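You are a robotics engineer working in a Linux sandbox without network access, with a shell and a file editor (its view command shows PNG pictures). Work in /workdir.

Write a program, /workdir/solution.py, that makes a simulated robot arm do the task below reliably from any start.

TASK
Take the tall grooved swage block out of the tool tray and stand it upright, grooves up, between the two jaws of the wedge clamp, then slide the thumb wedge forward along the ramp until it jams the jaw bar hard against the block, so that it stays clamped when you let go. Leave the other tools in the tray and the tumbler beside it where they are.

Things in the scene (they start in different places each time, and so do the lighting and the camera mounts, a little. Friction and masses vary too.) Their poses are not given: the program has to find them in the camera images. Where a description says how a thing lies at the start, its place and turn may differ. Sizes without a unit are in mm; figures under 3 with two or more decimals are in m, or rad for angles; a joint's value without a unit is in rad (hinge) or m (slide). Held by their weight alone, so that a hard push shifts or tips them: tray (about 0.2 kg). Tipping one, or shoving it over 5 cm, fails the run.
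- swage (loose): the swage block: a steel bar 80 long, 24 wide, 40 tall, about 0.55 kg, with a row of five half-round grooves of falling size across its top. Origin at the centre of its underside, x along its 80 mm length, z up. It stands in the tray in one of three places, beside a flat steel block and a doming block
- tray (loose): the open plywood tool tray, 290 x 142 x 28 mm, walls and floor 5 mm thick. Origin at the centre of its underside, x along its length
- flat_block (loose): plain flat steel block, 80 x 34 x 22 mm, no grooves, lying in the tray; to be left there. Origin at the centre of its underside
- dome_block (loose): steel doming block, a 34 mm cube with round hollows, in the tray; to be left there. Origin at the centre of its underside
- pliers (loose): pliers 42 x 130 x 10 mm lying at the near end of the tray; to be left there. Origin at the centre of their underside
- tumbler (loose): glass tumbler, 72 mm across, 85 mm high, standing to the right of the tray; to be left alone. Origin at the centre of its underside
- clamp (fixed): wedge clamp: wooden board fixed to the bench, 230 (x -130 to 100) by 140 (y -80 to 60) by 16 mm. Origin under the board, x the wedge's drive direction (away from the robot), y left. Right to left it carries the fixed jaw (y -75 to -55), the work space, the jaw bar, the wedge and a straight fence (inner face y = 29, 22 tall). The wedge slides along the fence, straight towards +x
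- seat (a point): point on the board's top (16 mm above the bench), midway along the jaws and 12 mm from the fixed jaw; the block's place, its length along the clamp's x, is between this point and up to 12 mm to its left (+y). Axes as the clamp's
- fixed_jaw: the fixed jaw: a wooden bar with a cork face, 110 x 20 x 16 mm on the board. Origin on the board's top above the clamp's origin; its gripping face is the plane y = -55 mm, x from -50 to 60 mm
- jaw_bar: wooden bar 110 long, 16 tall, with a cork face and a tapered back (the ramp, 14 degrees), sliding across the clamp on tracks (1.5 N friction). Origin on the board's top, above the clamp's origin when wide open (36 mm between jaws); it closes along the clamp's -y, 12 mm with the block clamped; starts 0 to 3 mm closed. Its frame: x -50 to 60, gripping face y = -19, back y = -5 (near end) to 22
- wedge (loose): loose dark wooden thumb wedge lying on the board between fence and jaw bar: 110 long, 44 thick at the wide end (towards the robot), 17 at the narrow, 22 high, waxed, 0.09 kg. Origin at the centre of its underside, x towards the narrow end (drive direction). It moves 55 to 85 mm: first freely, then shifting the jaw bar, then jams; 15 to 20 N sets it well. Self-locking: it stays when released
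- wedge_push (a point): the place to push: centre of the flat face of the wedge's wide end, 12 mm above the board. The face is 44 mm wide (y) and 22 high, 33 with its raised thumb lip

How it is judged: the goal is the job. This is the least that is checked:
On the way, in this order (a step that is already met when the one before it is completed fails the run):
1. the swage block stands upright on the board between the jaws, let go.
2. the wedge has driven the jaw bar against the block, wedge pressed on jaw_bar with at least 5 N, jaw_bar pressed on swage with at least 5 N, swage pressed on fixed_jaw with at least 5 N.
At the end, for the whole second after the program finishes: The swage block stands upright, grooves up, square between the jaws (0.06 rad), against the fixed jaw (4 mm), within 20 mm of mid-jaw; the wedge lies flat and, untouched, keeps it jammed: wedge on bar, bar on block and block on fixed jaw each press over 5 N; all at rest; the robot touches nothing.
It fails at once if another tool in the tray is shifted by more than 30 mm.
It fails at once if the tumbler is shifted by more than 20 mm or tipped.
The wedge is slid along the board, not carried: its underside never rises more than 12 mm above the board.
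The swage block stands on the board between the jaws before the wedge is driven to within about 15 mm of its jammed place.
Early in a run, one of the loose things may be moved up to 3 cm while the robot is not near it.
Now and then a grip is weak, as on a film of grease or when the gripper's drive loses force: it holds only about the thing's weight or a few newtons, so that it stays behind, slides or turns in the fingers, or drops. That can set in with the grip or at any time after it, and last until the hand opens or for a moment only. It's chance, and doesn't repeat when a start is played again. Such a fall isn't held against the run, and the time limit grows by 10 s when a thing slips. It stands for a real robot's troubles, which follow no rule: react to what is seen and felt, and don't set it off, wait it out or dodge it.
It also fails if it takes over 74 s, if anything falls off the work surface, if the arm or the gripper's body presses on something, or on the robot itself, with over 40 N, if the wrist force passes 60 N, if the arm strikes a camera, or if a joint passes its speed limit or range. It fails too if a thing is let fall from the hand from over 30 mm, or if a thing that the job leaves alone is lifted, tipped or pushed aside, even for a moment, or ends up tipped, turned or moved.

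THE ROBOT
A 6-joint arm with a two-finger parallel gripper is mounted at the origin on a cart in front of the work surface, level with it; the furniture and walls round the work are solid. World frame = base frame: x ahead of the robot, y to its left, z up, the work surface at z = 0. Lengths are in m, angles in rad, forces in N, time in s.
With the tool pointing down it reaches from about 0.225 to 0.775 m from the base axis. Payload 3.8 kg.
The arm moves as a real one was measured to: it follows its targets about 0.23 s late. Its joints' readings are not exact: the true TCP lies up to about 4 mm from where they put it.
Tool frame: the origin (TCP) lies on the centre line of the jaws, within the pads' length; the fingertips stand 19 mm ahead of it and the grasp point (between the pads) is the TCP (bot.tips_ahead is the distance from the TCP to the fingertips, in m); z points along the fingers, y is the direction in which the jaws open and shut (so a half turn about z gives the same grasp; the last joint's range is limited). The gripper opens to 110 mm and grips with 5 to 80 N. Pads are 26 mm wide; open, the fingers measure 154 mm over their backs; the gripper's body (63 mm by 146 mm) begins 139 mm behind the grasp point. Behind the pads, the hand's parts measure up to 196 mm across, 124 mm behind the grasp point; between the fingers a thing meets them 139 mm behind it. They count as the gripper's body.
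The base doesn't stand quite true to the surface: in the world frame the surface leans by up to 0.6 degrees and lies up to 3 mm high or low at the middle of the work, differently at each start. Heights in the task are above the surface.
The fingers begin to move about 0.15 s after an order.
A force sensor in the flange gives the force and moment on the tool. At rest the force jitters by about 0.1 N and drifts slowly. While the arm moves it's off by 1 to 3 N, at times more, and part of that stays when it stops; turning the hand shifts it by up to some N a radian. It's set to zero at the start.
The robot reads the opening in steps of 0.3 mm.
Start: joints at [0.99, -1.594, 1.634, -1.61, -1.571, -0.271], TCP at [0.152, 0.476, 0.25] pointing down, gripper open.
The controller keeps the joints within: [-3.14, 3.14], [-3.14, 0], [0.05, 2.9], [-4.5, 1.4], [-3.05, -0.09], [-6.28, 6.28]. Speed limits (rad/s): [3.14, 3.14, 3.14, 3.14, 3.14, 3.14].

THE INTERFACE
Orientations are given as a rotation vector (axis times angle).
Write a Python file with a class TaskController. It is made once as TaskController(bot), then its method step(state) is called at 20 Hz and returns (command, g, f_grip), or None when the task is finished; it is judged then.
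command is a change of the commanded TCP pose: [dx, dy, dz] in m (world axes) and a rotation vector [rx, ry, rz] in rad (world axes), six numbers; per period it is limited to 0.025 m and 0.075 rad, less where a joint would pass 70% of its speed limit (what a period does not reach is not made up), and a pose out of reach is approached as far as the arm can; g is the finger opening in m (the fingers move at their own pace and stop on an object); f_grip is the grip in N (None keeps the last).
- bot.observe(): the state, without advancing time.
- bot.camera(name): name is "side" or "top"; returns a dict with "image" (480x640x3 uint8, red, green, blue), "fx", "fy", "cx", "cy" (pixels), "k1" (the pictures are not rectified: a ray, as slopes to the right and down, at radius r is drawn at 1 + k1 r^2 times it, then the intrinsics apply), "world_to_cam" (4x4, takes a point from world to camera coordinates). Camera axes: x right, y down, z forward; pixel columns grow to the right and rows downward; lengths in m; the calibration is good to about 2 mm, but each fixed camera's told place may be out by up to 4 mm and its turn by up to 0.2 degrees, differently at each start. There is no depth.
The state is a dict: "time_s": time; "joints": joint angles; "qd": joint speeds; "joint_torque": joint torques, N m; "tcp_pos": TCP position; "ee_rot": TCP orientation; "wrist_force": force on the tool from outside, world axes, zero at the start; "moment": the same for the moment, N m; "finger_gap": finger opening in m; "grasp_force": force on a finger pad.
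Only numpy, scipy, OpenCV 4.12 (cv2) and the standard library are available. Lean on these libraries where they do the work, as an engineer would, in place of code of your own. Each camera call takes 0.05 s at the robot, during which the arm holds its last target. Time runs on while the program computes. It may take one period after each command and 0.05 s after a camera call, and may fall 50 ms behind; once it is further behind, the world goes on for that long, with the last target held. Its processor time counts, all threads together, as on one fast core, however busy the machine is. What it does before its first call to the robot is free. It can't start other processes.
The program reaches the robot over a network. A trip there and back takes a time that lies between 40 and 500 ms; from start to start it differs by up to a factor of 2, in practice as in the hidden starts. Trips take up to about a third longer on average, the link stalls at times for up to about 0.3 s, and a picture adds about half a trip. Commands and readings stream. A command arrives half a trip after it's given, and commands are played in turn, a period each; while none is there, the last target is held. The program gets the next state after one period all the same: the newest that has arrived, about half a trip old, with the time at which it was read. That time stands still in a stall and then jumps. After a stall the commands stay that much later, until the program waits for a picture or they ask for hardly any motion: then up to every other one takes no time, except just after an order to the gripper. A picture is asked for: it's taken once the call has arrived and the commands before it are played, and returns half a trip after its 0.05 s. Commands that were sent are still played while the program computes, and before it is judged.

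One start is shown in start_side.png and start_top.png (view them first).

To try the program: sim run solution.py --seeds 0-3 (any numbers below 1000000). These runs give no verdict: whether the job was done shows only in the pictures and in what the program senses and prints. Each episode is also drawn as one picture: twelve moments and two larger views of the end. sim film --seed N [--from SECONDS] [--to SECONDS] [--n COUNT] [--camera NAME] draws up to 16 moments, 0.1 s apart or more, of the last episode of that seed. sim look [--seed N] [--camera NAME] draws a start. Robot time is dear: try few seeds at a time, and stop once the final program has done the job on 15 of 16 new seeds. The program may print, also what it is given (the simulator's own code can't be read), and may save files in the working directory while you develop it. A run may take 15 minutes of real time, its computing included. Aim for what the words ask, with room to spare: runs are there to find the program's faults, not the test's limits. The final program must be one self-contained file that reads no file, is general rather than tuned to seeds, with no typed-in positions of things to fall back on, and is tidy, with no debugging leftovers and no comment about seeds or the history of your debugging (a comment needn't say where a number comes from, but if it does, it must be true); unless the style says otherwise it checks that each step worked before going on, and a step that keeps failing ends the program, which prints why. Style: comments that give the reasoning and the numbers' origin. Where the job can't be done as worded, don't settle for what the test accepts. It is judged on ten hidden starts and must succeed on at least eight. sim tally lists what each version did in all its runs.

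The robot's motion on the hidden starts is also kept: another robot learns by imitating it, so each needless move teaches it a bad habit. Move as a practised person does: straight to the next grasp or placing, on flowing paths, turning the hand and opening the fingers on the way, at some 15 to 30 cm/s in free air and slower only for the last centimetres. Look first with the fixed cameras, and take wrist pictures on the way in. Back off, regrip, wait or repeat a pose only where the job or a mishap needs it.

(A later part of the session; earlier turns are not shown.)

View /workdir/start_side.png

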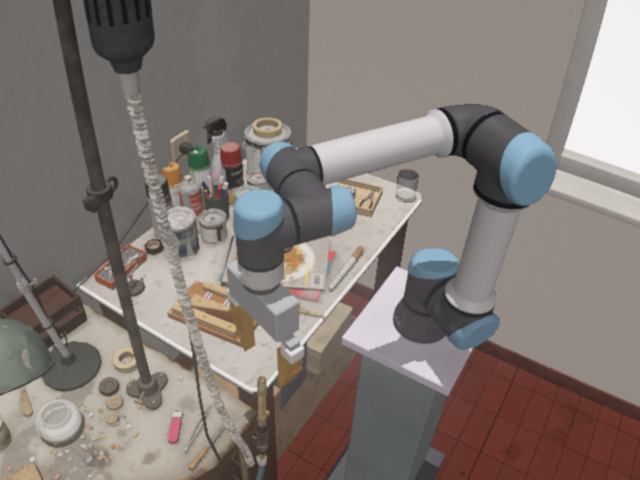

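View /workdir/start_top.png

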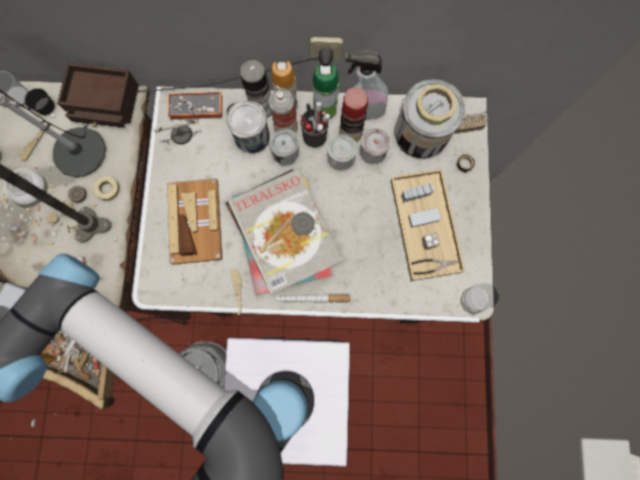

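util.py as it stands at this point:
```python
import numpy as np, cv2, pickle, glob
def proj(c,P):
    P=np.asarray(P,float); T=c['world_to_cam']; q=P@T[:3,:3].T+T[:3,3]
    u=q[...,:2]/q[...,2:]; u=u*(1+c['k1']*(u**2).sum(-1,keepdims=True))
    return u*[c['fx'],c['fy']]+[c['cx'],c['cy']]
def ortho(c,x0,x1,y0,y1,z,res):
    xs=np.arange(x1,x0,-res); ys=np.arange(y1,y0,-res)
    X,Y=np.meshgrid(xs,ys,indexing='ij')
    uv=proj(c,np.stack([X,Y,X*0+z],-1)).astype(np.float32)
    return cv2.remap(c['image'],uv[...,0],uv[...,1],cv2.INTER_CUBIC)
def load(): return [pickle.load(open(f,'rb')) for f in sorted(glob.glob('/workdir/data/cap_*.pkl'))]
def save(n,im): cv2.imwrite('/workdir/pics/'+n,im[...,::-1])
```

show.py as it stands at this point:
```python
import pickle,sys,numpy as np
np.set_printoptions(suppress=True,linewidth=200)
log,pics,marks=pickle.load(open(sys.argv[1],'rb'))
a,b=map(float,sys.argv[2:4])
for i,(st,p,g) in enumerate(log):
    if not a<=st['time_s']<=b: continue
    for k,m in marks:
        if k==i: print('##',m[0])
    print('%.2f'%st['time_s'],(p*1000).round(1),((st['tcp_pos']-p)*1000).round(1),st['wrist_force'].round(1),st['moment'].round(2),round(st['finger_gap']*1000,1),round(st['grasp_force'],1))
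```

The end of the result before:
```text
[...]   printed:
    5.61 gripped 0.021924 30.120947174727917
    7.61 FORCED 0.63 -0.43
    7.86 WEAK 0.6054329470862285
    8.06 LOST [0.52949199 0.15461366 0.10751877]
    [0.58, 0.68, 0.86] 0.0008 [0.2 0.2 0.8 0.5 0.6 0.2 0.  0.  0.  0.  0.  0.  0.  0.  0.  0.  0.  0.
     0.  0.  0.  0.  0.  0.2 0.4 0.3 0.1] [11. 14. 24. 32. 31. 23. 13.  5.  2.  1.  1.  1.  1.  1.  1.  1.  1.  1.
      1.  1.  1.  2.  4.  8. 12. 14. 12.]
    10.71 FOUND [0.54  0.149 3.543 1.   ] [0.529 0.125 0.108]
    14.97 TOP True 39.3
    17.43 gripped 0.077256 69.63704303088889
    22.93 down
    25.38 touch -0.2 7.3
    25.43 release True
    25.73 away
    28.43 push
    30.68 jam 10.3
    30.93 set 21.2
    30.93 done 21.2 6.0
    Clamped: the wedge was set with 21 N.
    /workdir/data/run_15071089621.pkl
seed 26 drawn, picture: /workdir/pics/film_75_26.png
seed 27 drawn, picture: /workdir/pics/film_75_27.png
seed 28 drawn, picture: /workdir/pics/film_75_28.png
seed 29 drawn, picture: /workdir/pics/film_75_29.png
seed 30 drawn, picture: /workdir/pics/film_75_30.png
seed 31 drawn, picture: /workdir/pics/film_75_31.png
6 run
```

```bash
cd /workdir; cat > v.py <<'E'
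from util import *
import sys
def crop(c,p,h=50,k=4):
    u,v=proj(c,p).astype(int); im=cv2.copyMakeBorder(c['image'],200,200,200,200,0)
    o=cv2.resize(im[v+200-h:v+200+h,u+200-h:u+200+h],None,fx=k,fy=k,interpolation=cv2.INTER_CUBIC); return o
L=[]
for f in sorted(glob.glob('data/run_*')):
    log,pics,marks=pickle.load(open(f,'rb')); M={m[0]:(k,m) for k,m in marks}
    if 'FOUND' not in M or M['FOUND'][1][1] is None: continue
    at=np.r_[M['FOUND'][1][1][:2],.02]
    L.append(np.hstack([crop(pics[-2][1],at,40,5),crop(pics[-1][1],np.r_[marks[0][1][1][:2],.02],40,5)])); print(f,at)
L+=[L[0]*0]*(-len(L)%2)
save('a.png',np.vstack([np.hstack(L[i:i+2]) for i in range(0,len(L),2)]))
E
python3 v.py; sim film --seed 26 --from 10 --to 30 --n 16
```

View /workdir/pics/a.png

View /workdir/pics/film_75_26.png

```text
data/run_15039556113.pkl [0.442 0.133 0.02 ]
data/run_15043667273.pkl [0.466 0.143 0.02 ]
data/run_15046110274.pkl [0.469 0.09  0.02 ]
data/run_15071089621.pkl [0.54  0.149 0.02 ]
data/run_15074484142.pkl [0.411 0.019 0.02 ]
picture: /workdir/pics/part_0_26.png
```

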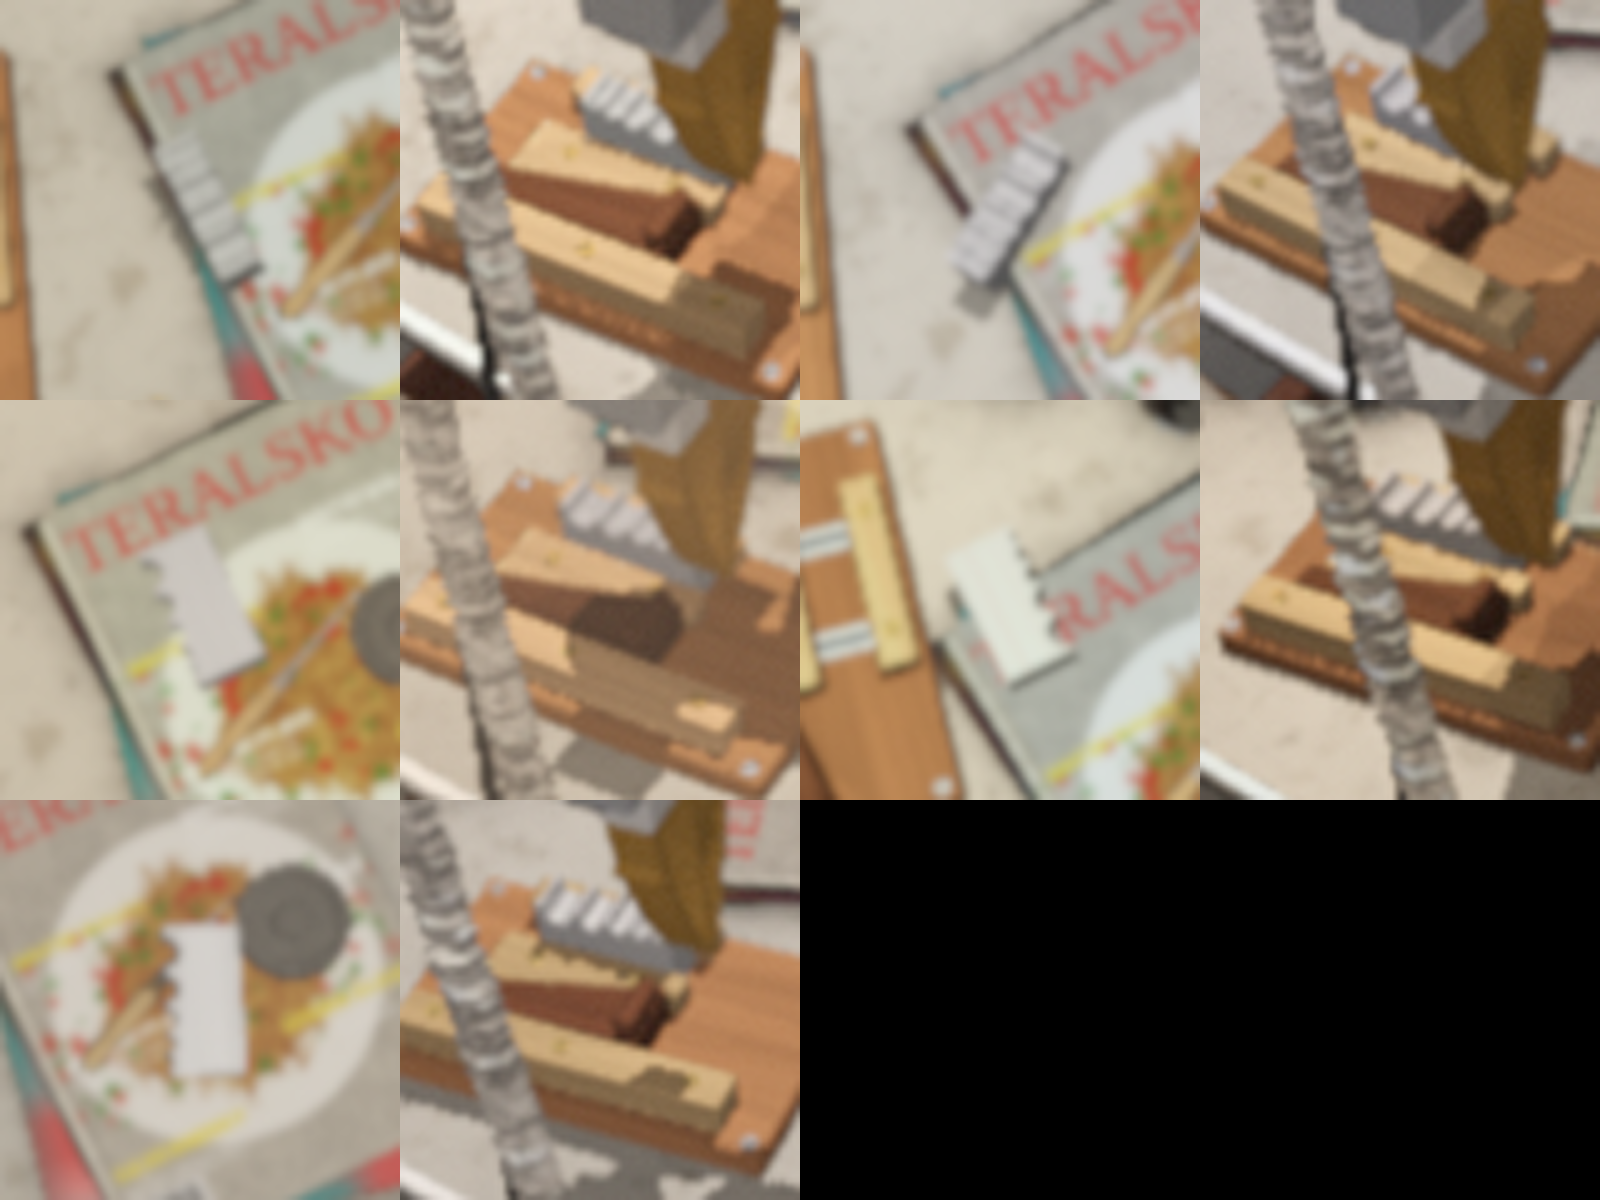

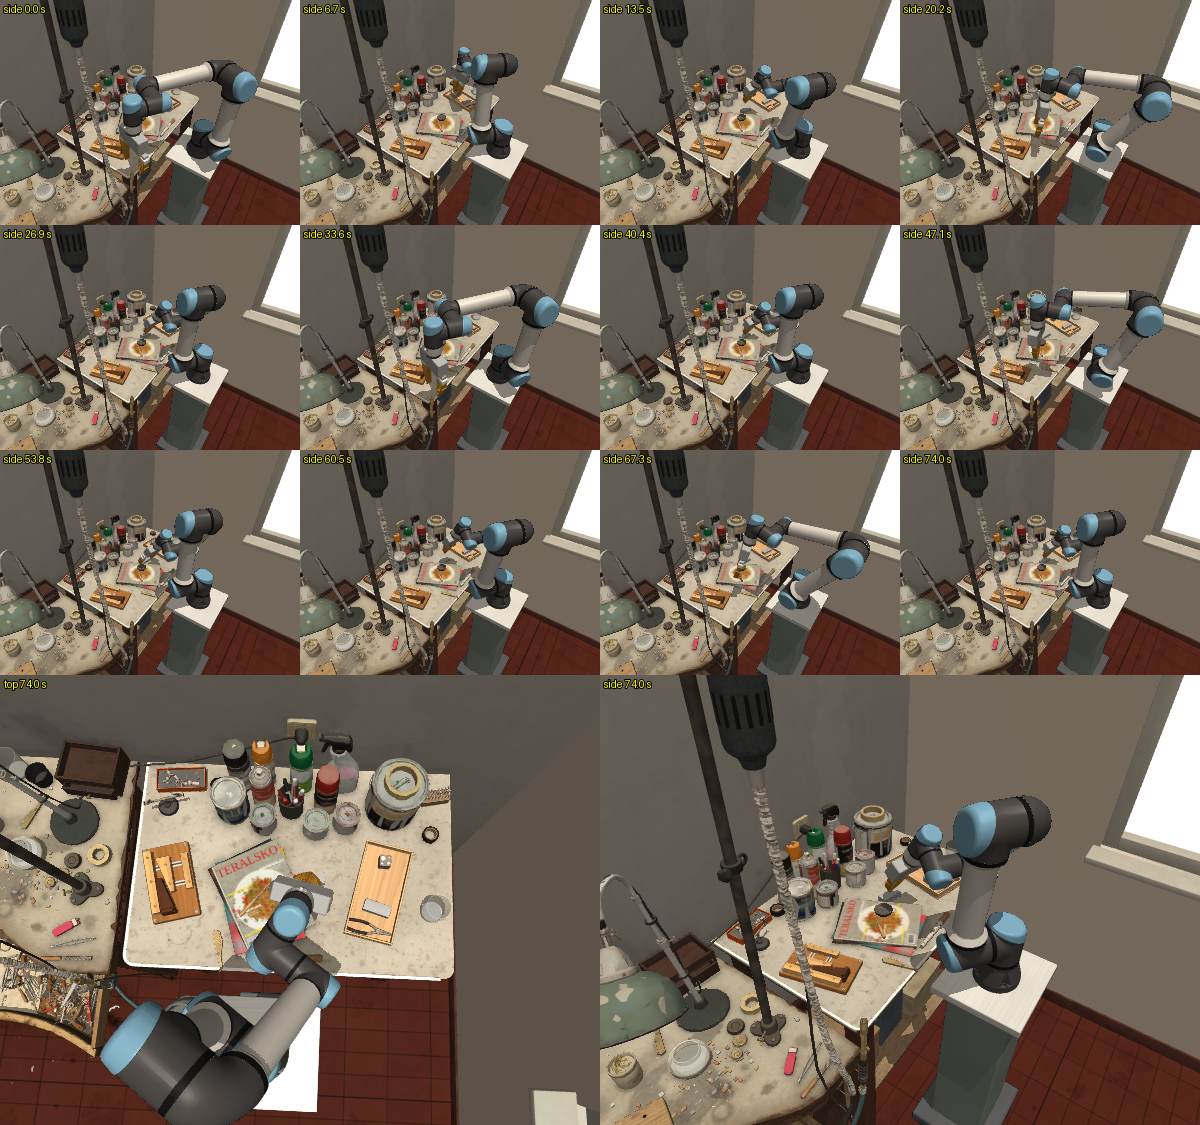

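```bash
cd /workdir; python3 show.py data/run_15043667273.pkl 13.8 16.2; python3 show.py data/run_15074484142.pkl 21.5 22.6
```

```text
13.84 [465.5 143.1  74.5] [0. 0. 4.] [0.4 1.9 1.2] [-0.08  0.01  0.03] 0.5 0.0
13.89 [465.5 143.1  73.8] [0. 0. 4.] [-0.1  2.1  1.2] [-0.08  0.01  0.03] 0.5 0.1
13.94 [465.5 143.1  73.3] [0.1 0.  4. ] [-0.3  2.2  3.6] [-0.05  0.13  0.02] 0.5 1.6
## TOP
13.99 [465.5 143.1  81.9] [ 0.2  0.  -5. ] [-1.3  3.1  7.3] [0.04 0.43 0.01] 0.5 3.3
14.04 [465.5 143.1  81.9] [ 0.3  0.1 -5.4] [-1.6  3.7 10.2] [0.24 0.62 0.02] 0.5 5.1
14.09 [465.5 143.1  81.9] [ 0.2  0.1 -6.1] [-0.5  2.2  0.8] [-0.08  0.01  0.02] 0.5 0.1
14.14 [465.5 143.1  81.9] [ 0.   0.1 -6.6] [1.4 3.4 0.9] [ 0.15 -0.31  0.03] 0.5 0.8
14.19 [465.5 143.1  81.9] [-0.   0.1 -5.7] [ 0.9  2.8 -0.2] [-0.   -0.02  0.04] 0.5 0.1
14.24 [465.5 143.1  81.9] [-0.   0.  -4.3] [0.3 2.7 0.3] [-0.06  0.01  0.01] 0.5 0.0
14.29 [465.5 143.1  81.9] [ 0.   0.  -3.1] [0.1 2.6 0.4] [-0.05  0.01  0.02] 0.5 0.0
14.33 [465.5 143.1  81.9] [ 0.1  0.  -2.3] [0.5 2.2 0.8] [-0.06  0.01  0.01] 0.5 0.0
14.39 [465.5 143.1  81.9] [ 0.1  0.  -1.4] [0.1 2.4 1. ] [-0.08 -0.01  0.02] 0.5 0.0
14.44 [465.5 143.1  81.9] [ 0. -0. -1.] [-0.2  2.1  0.9] [-0.07 -0.02  0.  ] 7.3 0.0
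14.49 [465.5 143.1  81.9] [ 0.  -0.  -0.6] [-0.   2.1  0.5] [-0.07 -0.01  0.02] 23.2 0.0
14.54 [465.5 143.1  80.6] [ 0.  -0.   0.8] [-0.   2.   0.2] [-0.06  0.01  0.02] 39.9 0.0
14.59 [465.5 143.1  79.4] [ 0.  -0.   2.2] [-0.   1.9  0.4] [-0.06 -0.    0.01] 46.5 0.0
14.64 [465.5 143.1  78.2] [ 0.  -0.   3.5] [-0.4  2.1  0.4] [-0.07 -0.01  0.  ] 48.8 0.0
14.69 [465.5 143.1  76.9] [0.  0.  4.8] [-0.4  2.1  0.7] [-0.06 -0.01  0.02] 49.6 0.0
14.74 [465.5 143.1  75.7] [0.  0.  5.8] [-0.4  2.3  0.5] [-0.06  0.01  0.  ] 49.9 0.0
14.79 [465.5 143.1  74.5] [0.  0.  6.6] [-0.5  2.   0.5] [-0.05 -0.01  0.  ] 49.9 0.0
14.84 [465.5 143.1  73.2] [0.  0.  7.1] [-0.5  2.3  0.3] [-0.07 -0.02  0.  ] 50.1 0.0
14.89 [465.5 143.1  72. ] [0.  0.  7.5] [-0.2  1.9  0.1] [-0.06 -0.01  0.01] 50.1 0.0
14.94 [465.5 143.1  70.8] [ 0.  -0.   7.7] [-0.1  2.1  0.4] [-0.08  0.    0.01] 50.1 0.0
14.99 [465.5 143.1  69.5] [ 0.  -0.   7.9] [-0.2  2.3  2.5] [-0.13  0.1   0.01] 50.1 1.1
## BLOCKED
15.04 [465.5 143.1  81.5] [ 0.2 -0.  -5. ] [-1.6  2.1 10.7] [-0.27  0.86 -0.02] 50.1 5.1
15.08 [465.5 143.1  82.4] [ 0.1 -0.1 -6.8] [0.5 1.9 1.1] [-0.13  0.04  0.02] 50.1 0.0
15.14 [465.5 143.1  84.9] [  0.  -0. -11.] [0.4 2.3 0.9] [-0.09  0.01  0.02] 50.1 0.0
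15.19 [465.5 143.1  87.8] [ -0.1  -0.  -14.7] [ 0.4  2.2 -0.5] [-0.08  0.01  0.02] 50.1 0.0
15.24 [465.5 143.1  90.1] [ -0.2  -0.  -16. ] [0.2 2.3 0.2] [-0.07  0.02  0.03] 50.1 0.0
15.29 [465.5 143.1  91.8] [ -0.1  -0.  -15.7] [0.6 2.6 0.4] [-0.09  0.01  0.03] 50.1 0.0
15.34 [465.5 143.1  93.1] [ -0.   -0.  -14.7] [ 0.1  2.8 -0.1] [-0.07 -0.    0.02] 50.1 0.0
15.39 [465.5 143.1  94.2] [  0.    0.  -13.3] [-0.1  2.9  0.2] [-0.08 -0.01  0.02] 50.1 0.0
15.44 [465.5 143.1  95.2] [  0.1  -0.  -11.8] [0.4 2.4 0.2] [-0.06  0.    0.02] 50.1 0.0
15.49 [465.5 143.1  96. ] [  0.1   0.  -10.3] [0.4 2.4 0.4] [-0.06  0.01  0.02] 50.1 0.0
15.54 [465.5 143.1  96.7] [ 0.1  0.  -8.9] [0.1 2.5 1.2] [-0.08 -0.01  0.01] 50.1 0.0
15.59 [465.5 143.1  97.3] [ 0.1  0.  -7.7] [-0.1  2.   1.2] [-0.04  0.01  0.02] 50.1 0.0
15.64 [465.5 143.1  97.9] [ 0.1  0.  -6.7] [0.2 1.8 0.9] [-0.06  0.02  0.01] 50.1 0.0
15.69 [465.5 143.1  98.4] [ 0.1  0.  -5.8] [-0.3  1.4  0.1] [-0.04  0.    0.  ] 50.1 0.0
15.73 [465.5 143.1  98.9] [ 0.1  0.  -5.3] [-0.   1.9 -0.2] [-0.04 -0.01  0.01] 50.1 0.0
15.79 [465.5 143.1  99.3] [ 0.1 -0.  -4.5] [ 0.5  2.7 -0. ] [-0.06  0.02  0.02] 50.1 0.0
15.84 [465.5 143.1  99.7] [ 0.  0. -4.] [ 0.8  2.3 -0.4] [-0.04  0.01  0.02] 50.1 0.0
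15.89 [465.5 143.1 100. ] [ 0.  -0.  -3.5] [ 1.3  2.1 -0.7] [-0.04  0.03  0.02] 50.1 0.0
15.94 [465.5 143.1 100.3] [ 0.   0.  -3.1] [ 0.1  1.1 -0.1] [-0.04  0.    0.01] 50.1 0.0
15.98 [465.5 143.1 100.6] [ 0.  -0.  -2.9] [ 0.5  1.5 -0.2] [-0.06  0.02  0.01] 50.1 0.0
16.04 [465.5 143.1 100.9] [ 0.  -0.  -2.5] [0.4 1.4 0.3] [-0.06  0.01  0.01] 50.1 0.0
16.09 [465.5 143.1 101.1] [ 0.  -0.  -2.2] [0.5 1.6 0.7] [-0.06  0.01  0.  ] 50.1 0.0
16.14 [465.5 143.1 101.2] [ 0.  0. -2.] [-0.2  1.4 -0.1] [-0.04  0.01  0.  ] 50.1 0.0
16.19 [465.5 143.1 101.4] [ 0.   0.  -1.8] [-0.1  1.7 -0.4] [-0.05  0.02  0.01] 50.1 0.0
21.54 [506.8 235.4  65.1] [-0.2 -0.2  4. ] [-1.8 -2.1 -4.1] [-2.98 -0.77 -0.11] 77.5 69.6
21.59 [506.8 235.4  64.5] [-0.3 -0.2  4. ] [-1.1 -1.8 -4.3] [-2.99 -0.76 -0.09] 77.5 69.6
21.63 [506.8 235.4  64. ] [-0.3 -0.2  4. ] [-0.9 -2.  -4.4] [-2.98 -0.75 -0.1 ] 77.5 69.6
21.69 [506.8 235.4  63.4] [-0.3 -0.2  4. ] [-0.7 -2.2 -3.9] [-2.98 -0.76 -0.09] 77.5 69.6
21.74 [506.8 235.4  62.8] [-0.2 -0.1  4. ] [-1.2 -1.7 -0.8] [-2.08 -0.5   0.04] 77.5 69.7
## touch
21.79 [506.8 235.4  66.4] [-0.1  0.   0. ] [-2.  -1.2  2.8] [-1.18 -0.28  0.18] 77.5 69.8
21.83 [506.8 235.4  66.1] [-0.   0.2  0. ] [-2.6 -0.9  5.1] [-0.56 -0.09  0.34] 77.5 69.9
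21.89 [506.8 235.4  65.8] [ 0.1  0.3 -0.1] [-3.6 -0.8  8. ] [0.26 0.17 0.52] 77.5 69.9
## touch
21.94 [506.8 235.4  65.3] [0.2 0.4 0. ] [-4.1 -0.1 10.9] [0.99 0.35 0.67] 77.5 70.0
## release
21.99 [506.8 235.4  65.3] [-0.1  0.2 -0.7] [-1.   2.4 -4.3] [-1.76 -0.72 -0.03] 77.5 69.5
22.04 [506.8 235.4  65.3] [-0.4  0.2 -0.8] [-1.3  2.6 -4.5] [-1.86 -0.69  0.02] 77.5 69.5
22.09 [506.8 235.4  65.3] [-0.4  0.2 -0.6] [-1.8  2.2 -4.2] [-1.95 -0.6   0.1 ] 77.5 69.5
22.13 [506.8 235.4  65.3] [-0.4  0.2 -0.4] [-1.8  2.  -4. ] [-1.99 -0.58  0.12] 77.5 69.5
22.19 [506.8 235.4  65.3] [-0.4  0.2 -0.3] [-1.6  2.1 -4.2] [-1.99 -0.62  0.08] 77.5 69.5
22.23 [506.8 235.4  65.3] [-0.4  0.2 -0.3] [-1.7  2.  -4.1] [-1.99 -0.64  0.04] 77.5 69.5
## away
22.28 [506.8 235.4  66.3] [-0.3  0.1 -1.2] [-1.1 -2.   1.3] [-1.77 -0.48 -0.09] 86.4 0.0
22.34 [506.7 235.4  68.7] [ 0.   0.  -3.4] [-1.5 -1.7  1.2] [-1.8  -0.48 -0.09] 93.2 0.0
22.38 [506.4 235.5  72.9] [ 0.4 -0.  -7.6] [-1.6 -1.6  1.2] [-1.8  -0.48 -0.08] 94.7 0.0
22.44 [505.5 235.6  78.7] [  1.3  -0.2 -13.4] [-1.5 -1.9  1.2] [-1.79 -0.48 -0.09] 95.5 0.0
22.49 [503.4 235.9  85.9] [  3.4  -0.5 -20.6] [-1.5 -1.9  1.1] [-1.81 -0.49 -0.1 ] 95.8 0.0
22.53 [500.4 236.4  92.2] [  6.4  -1.  -26.6] [-1.5 -1.9  0.7] [-1.83 -0.48 -0.1 ] 96.0 0.0
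22.58 [497.3 236.9  96.7] [  9.4  -1.5 -30.2] [-1.6 -2.2  0.5] [-1.85 -0.5  -0.11] 96.0 0.0
```

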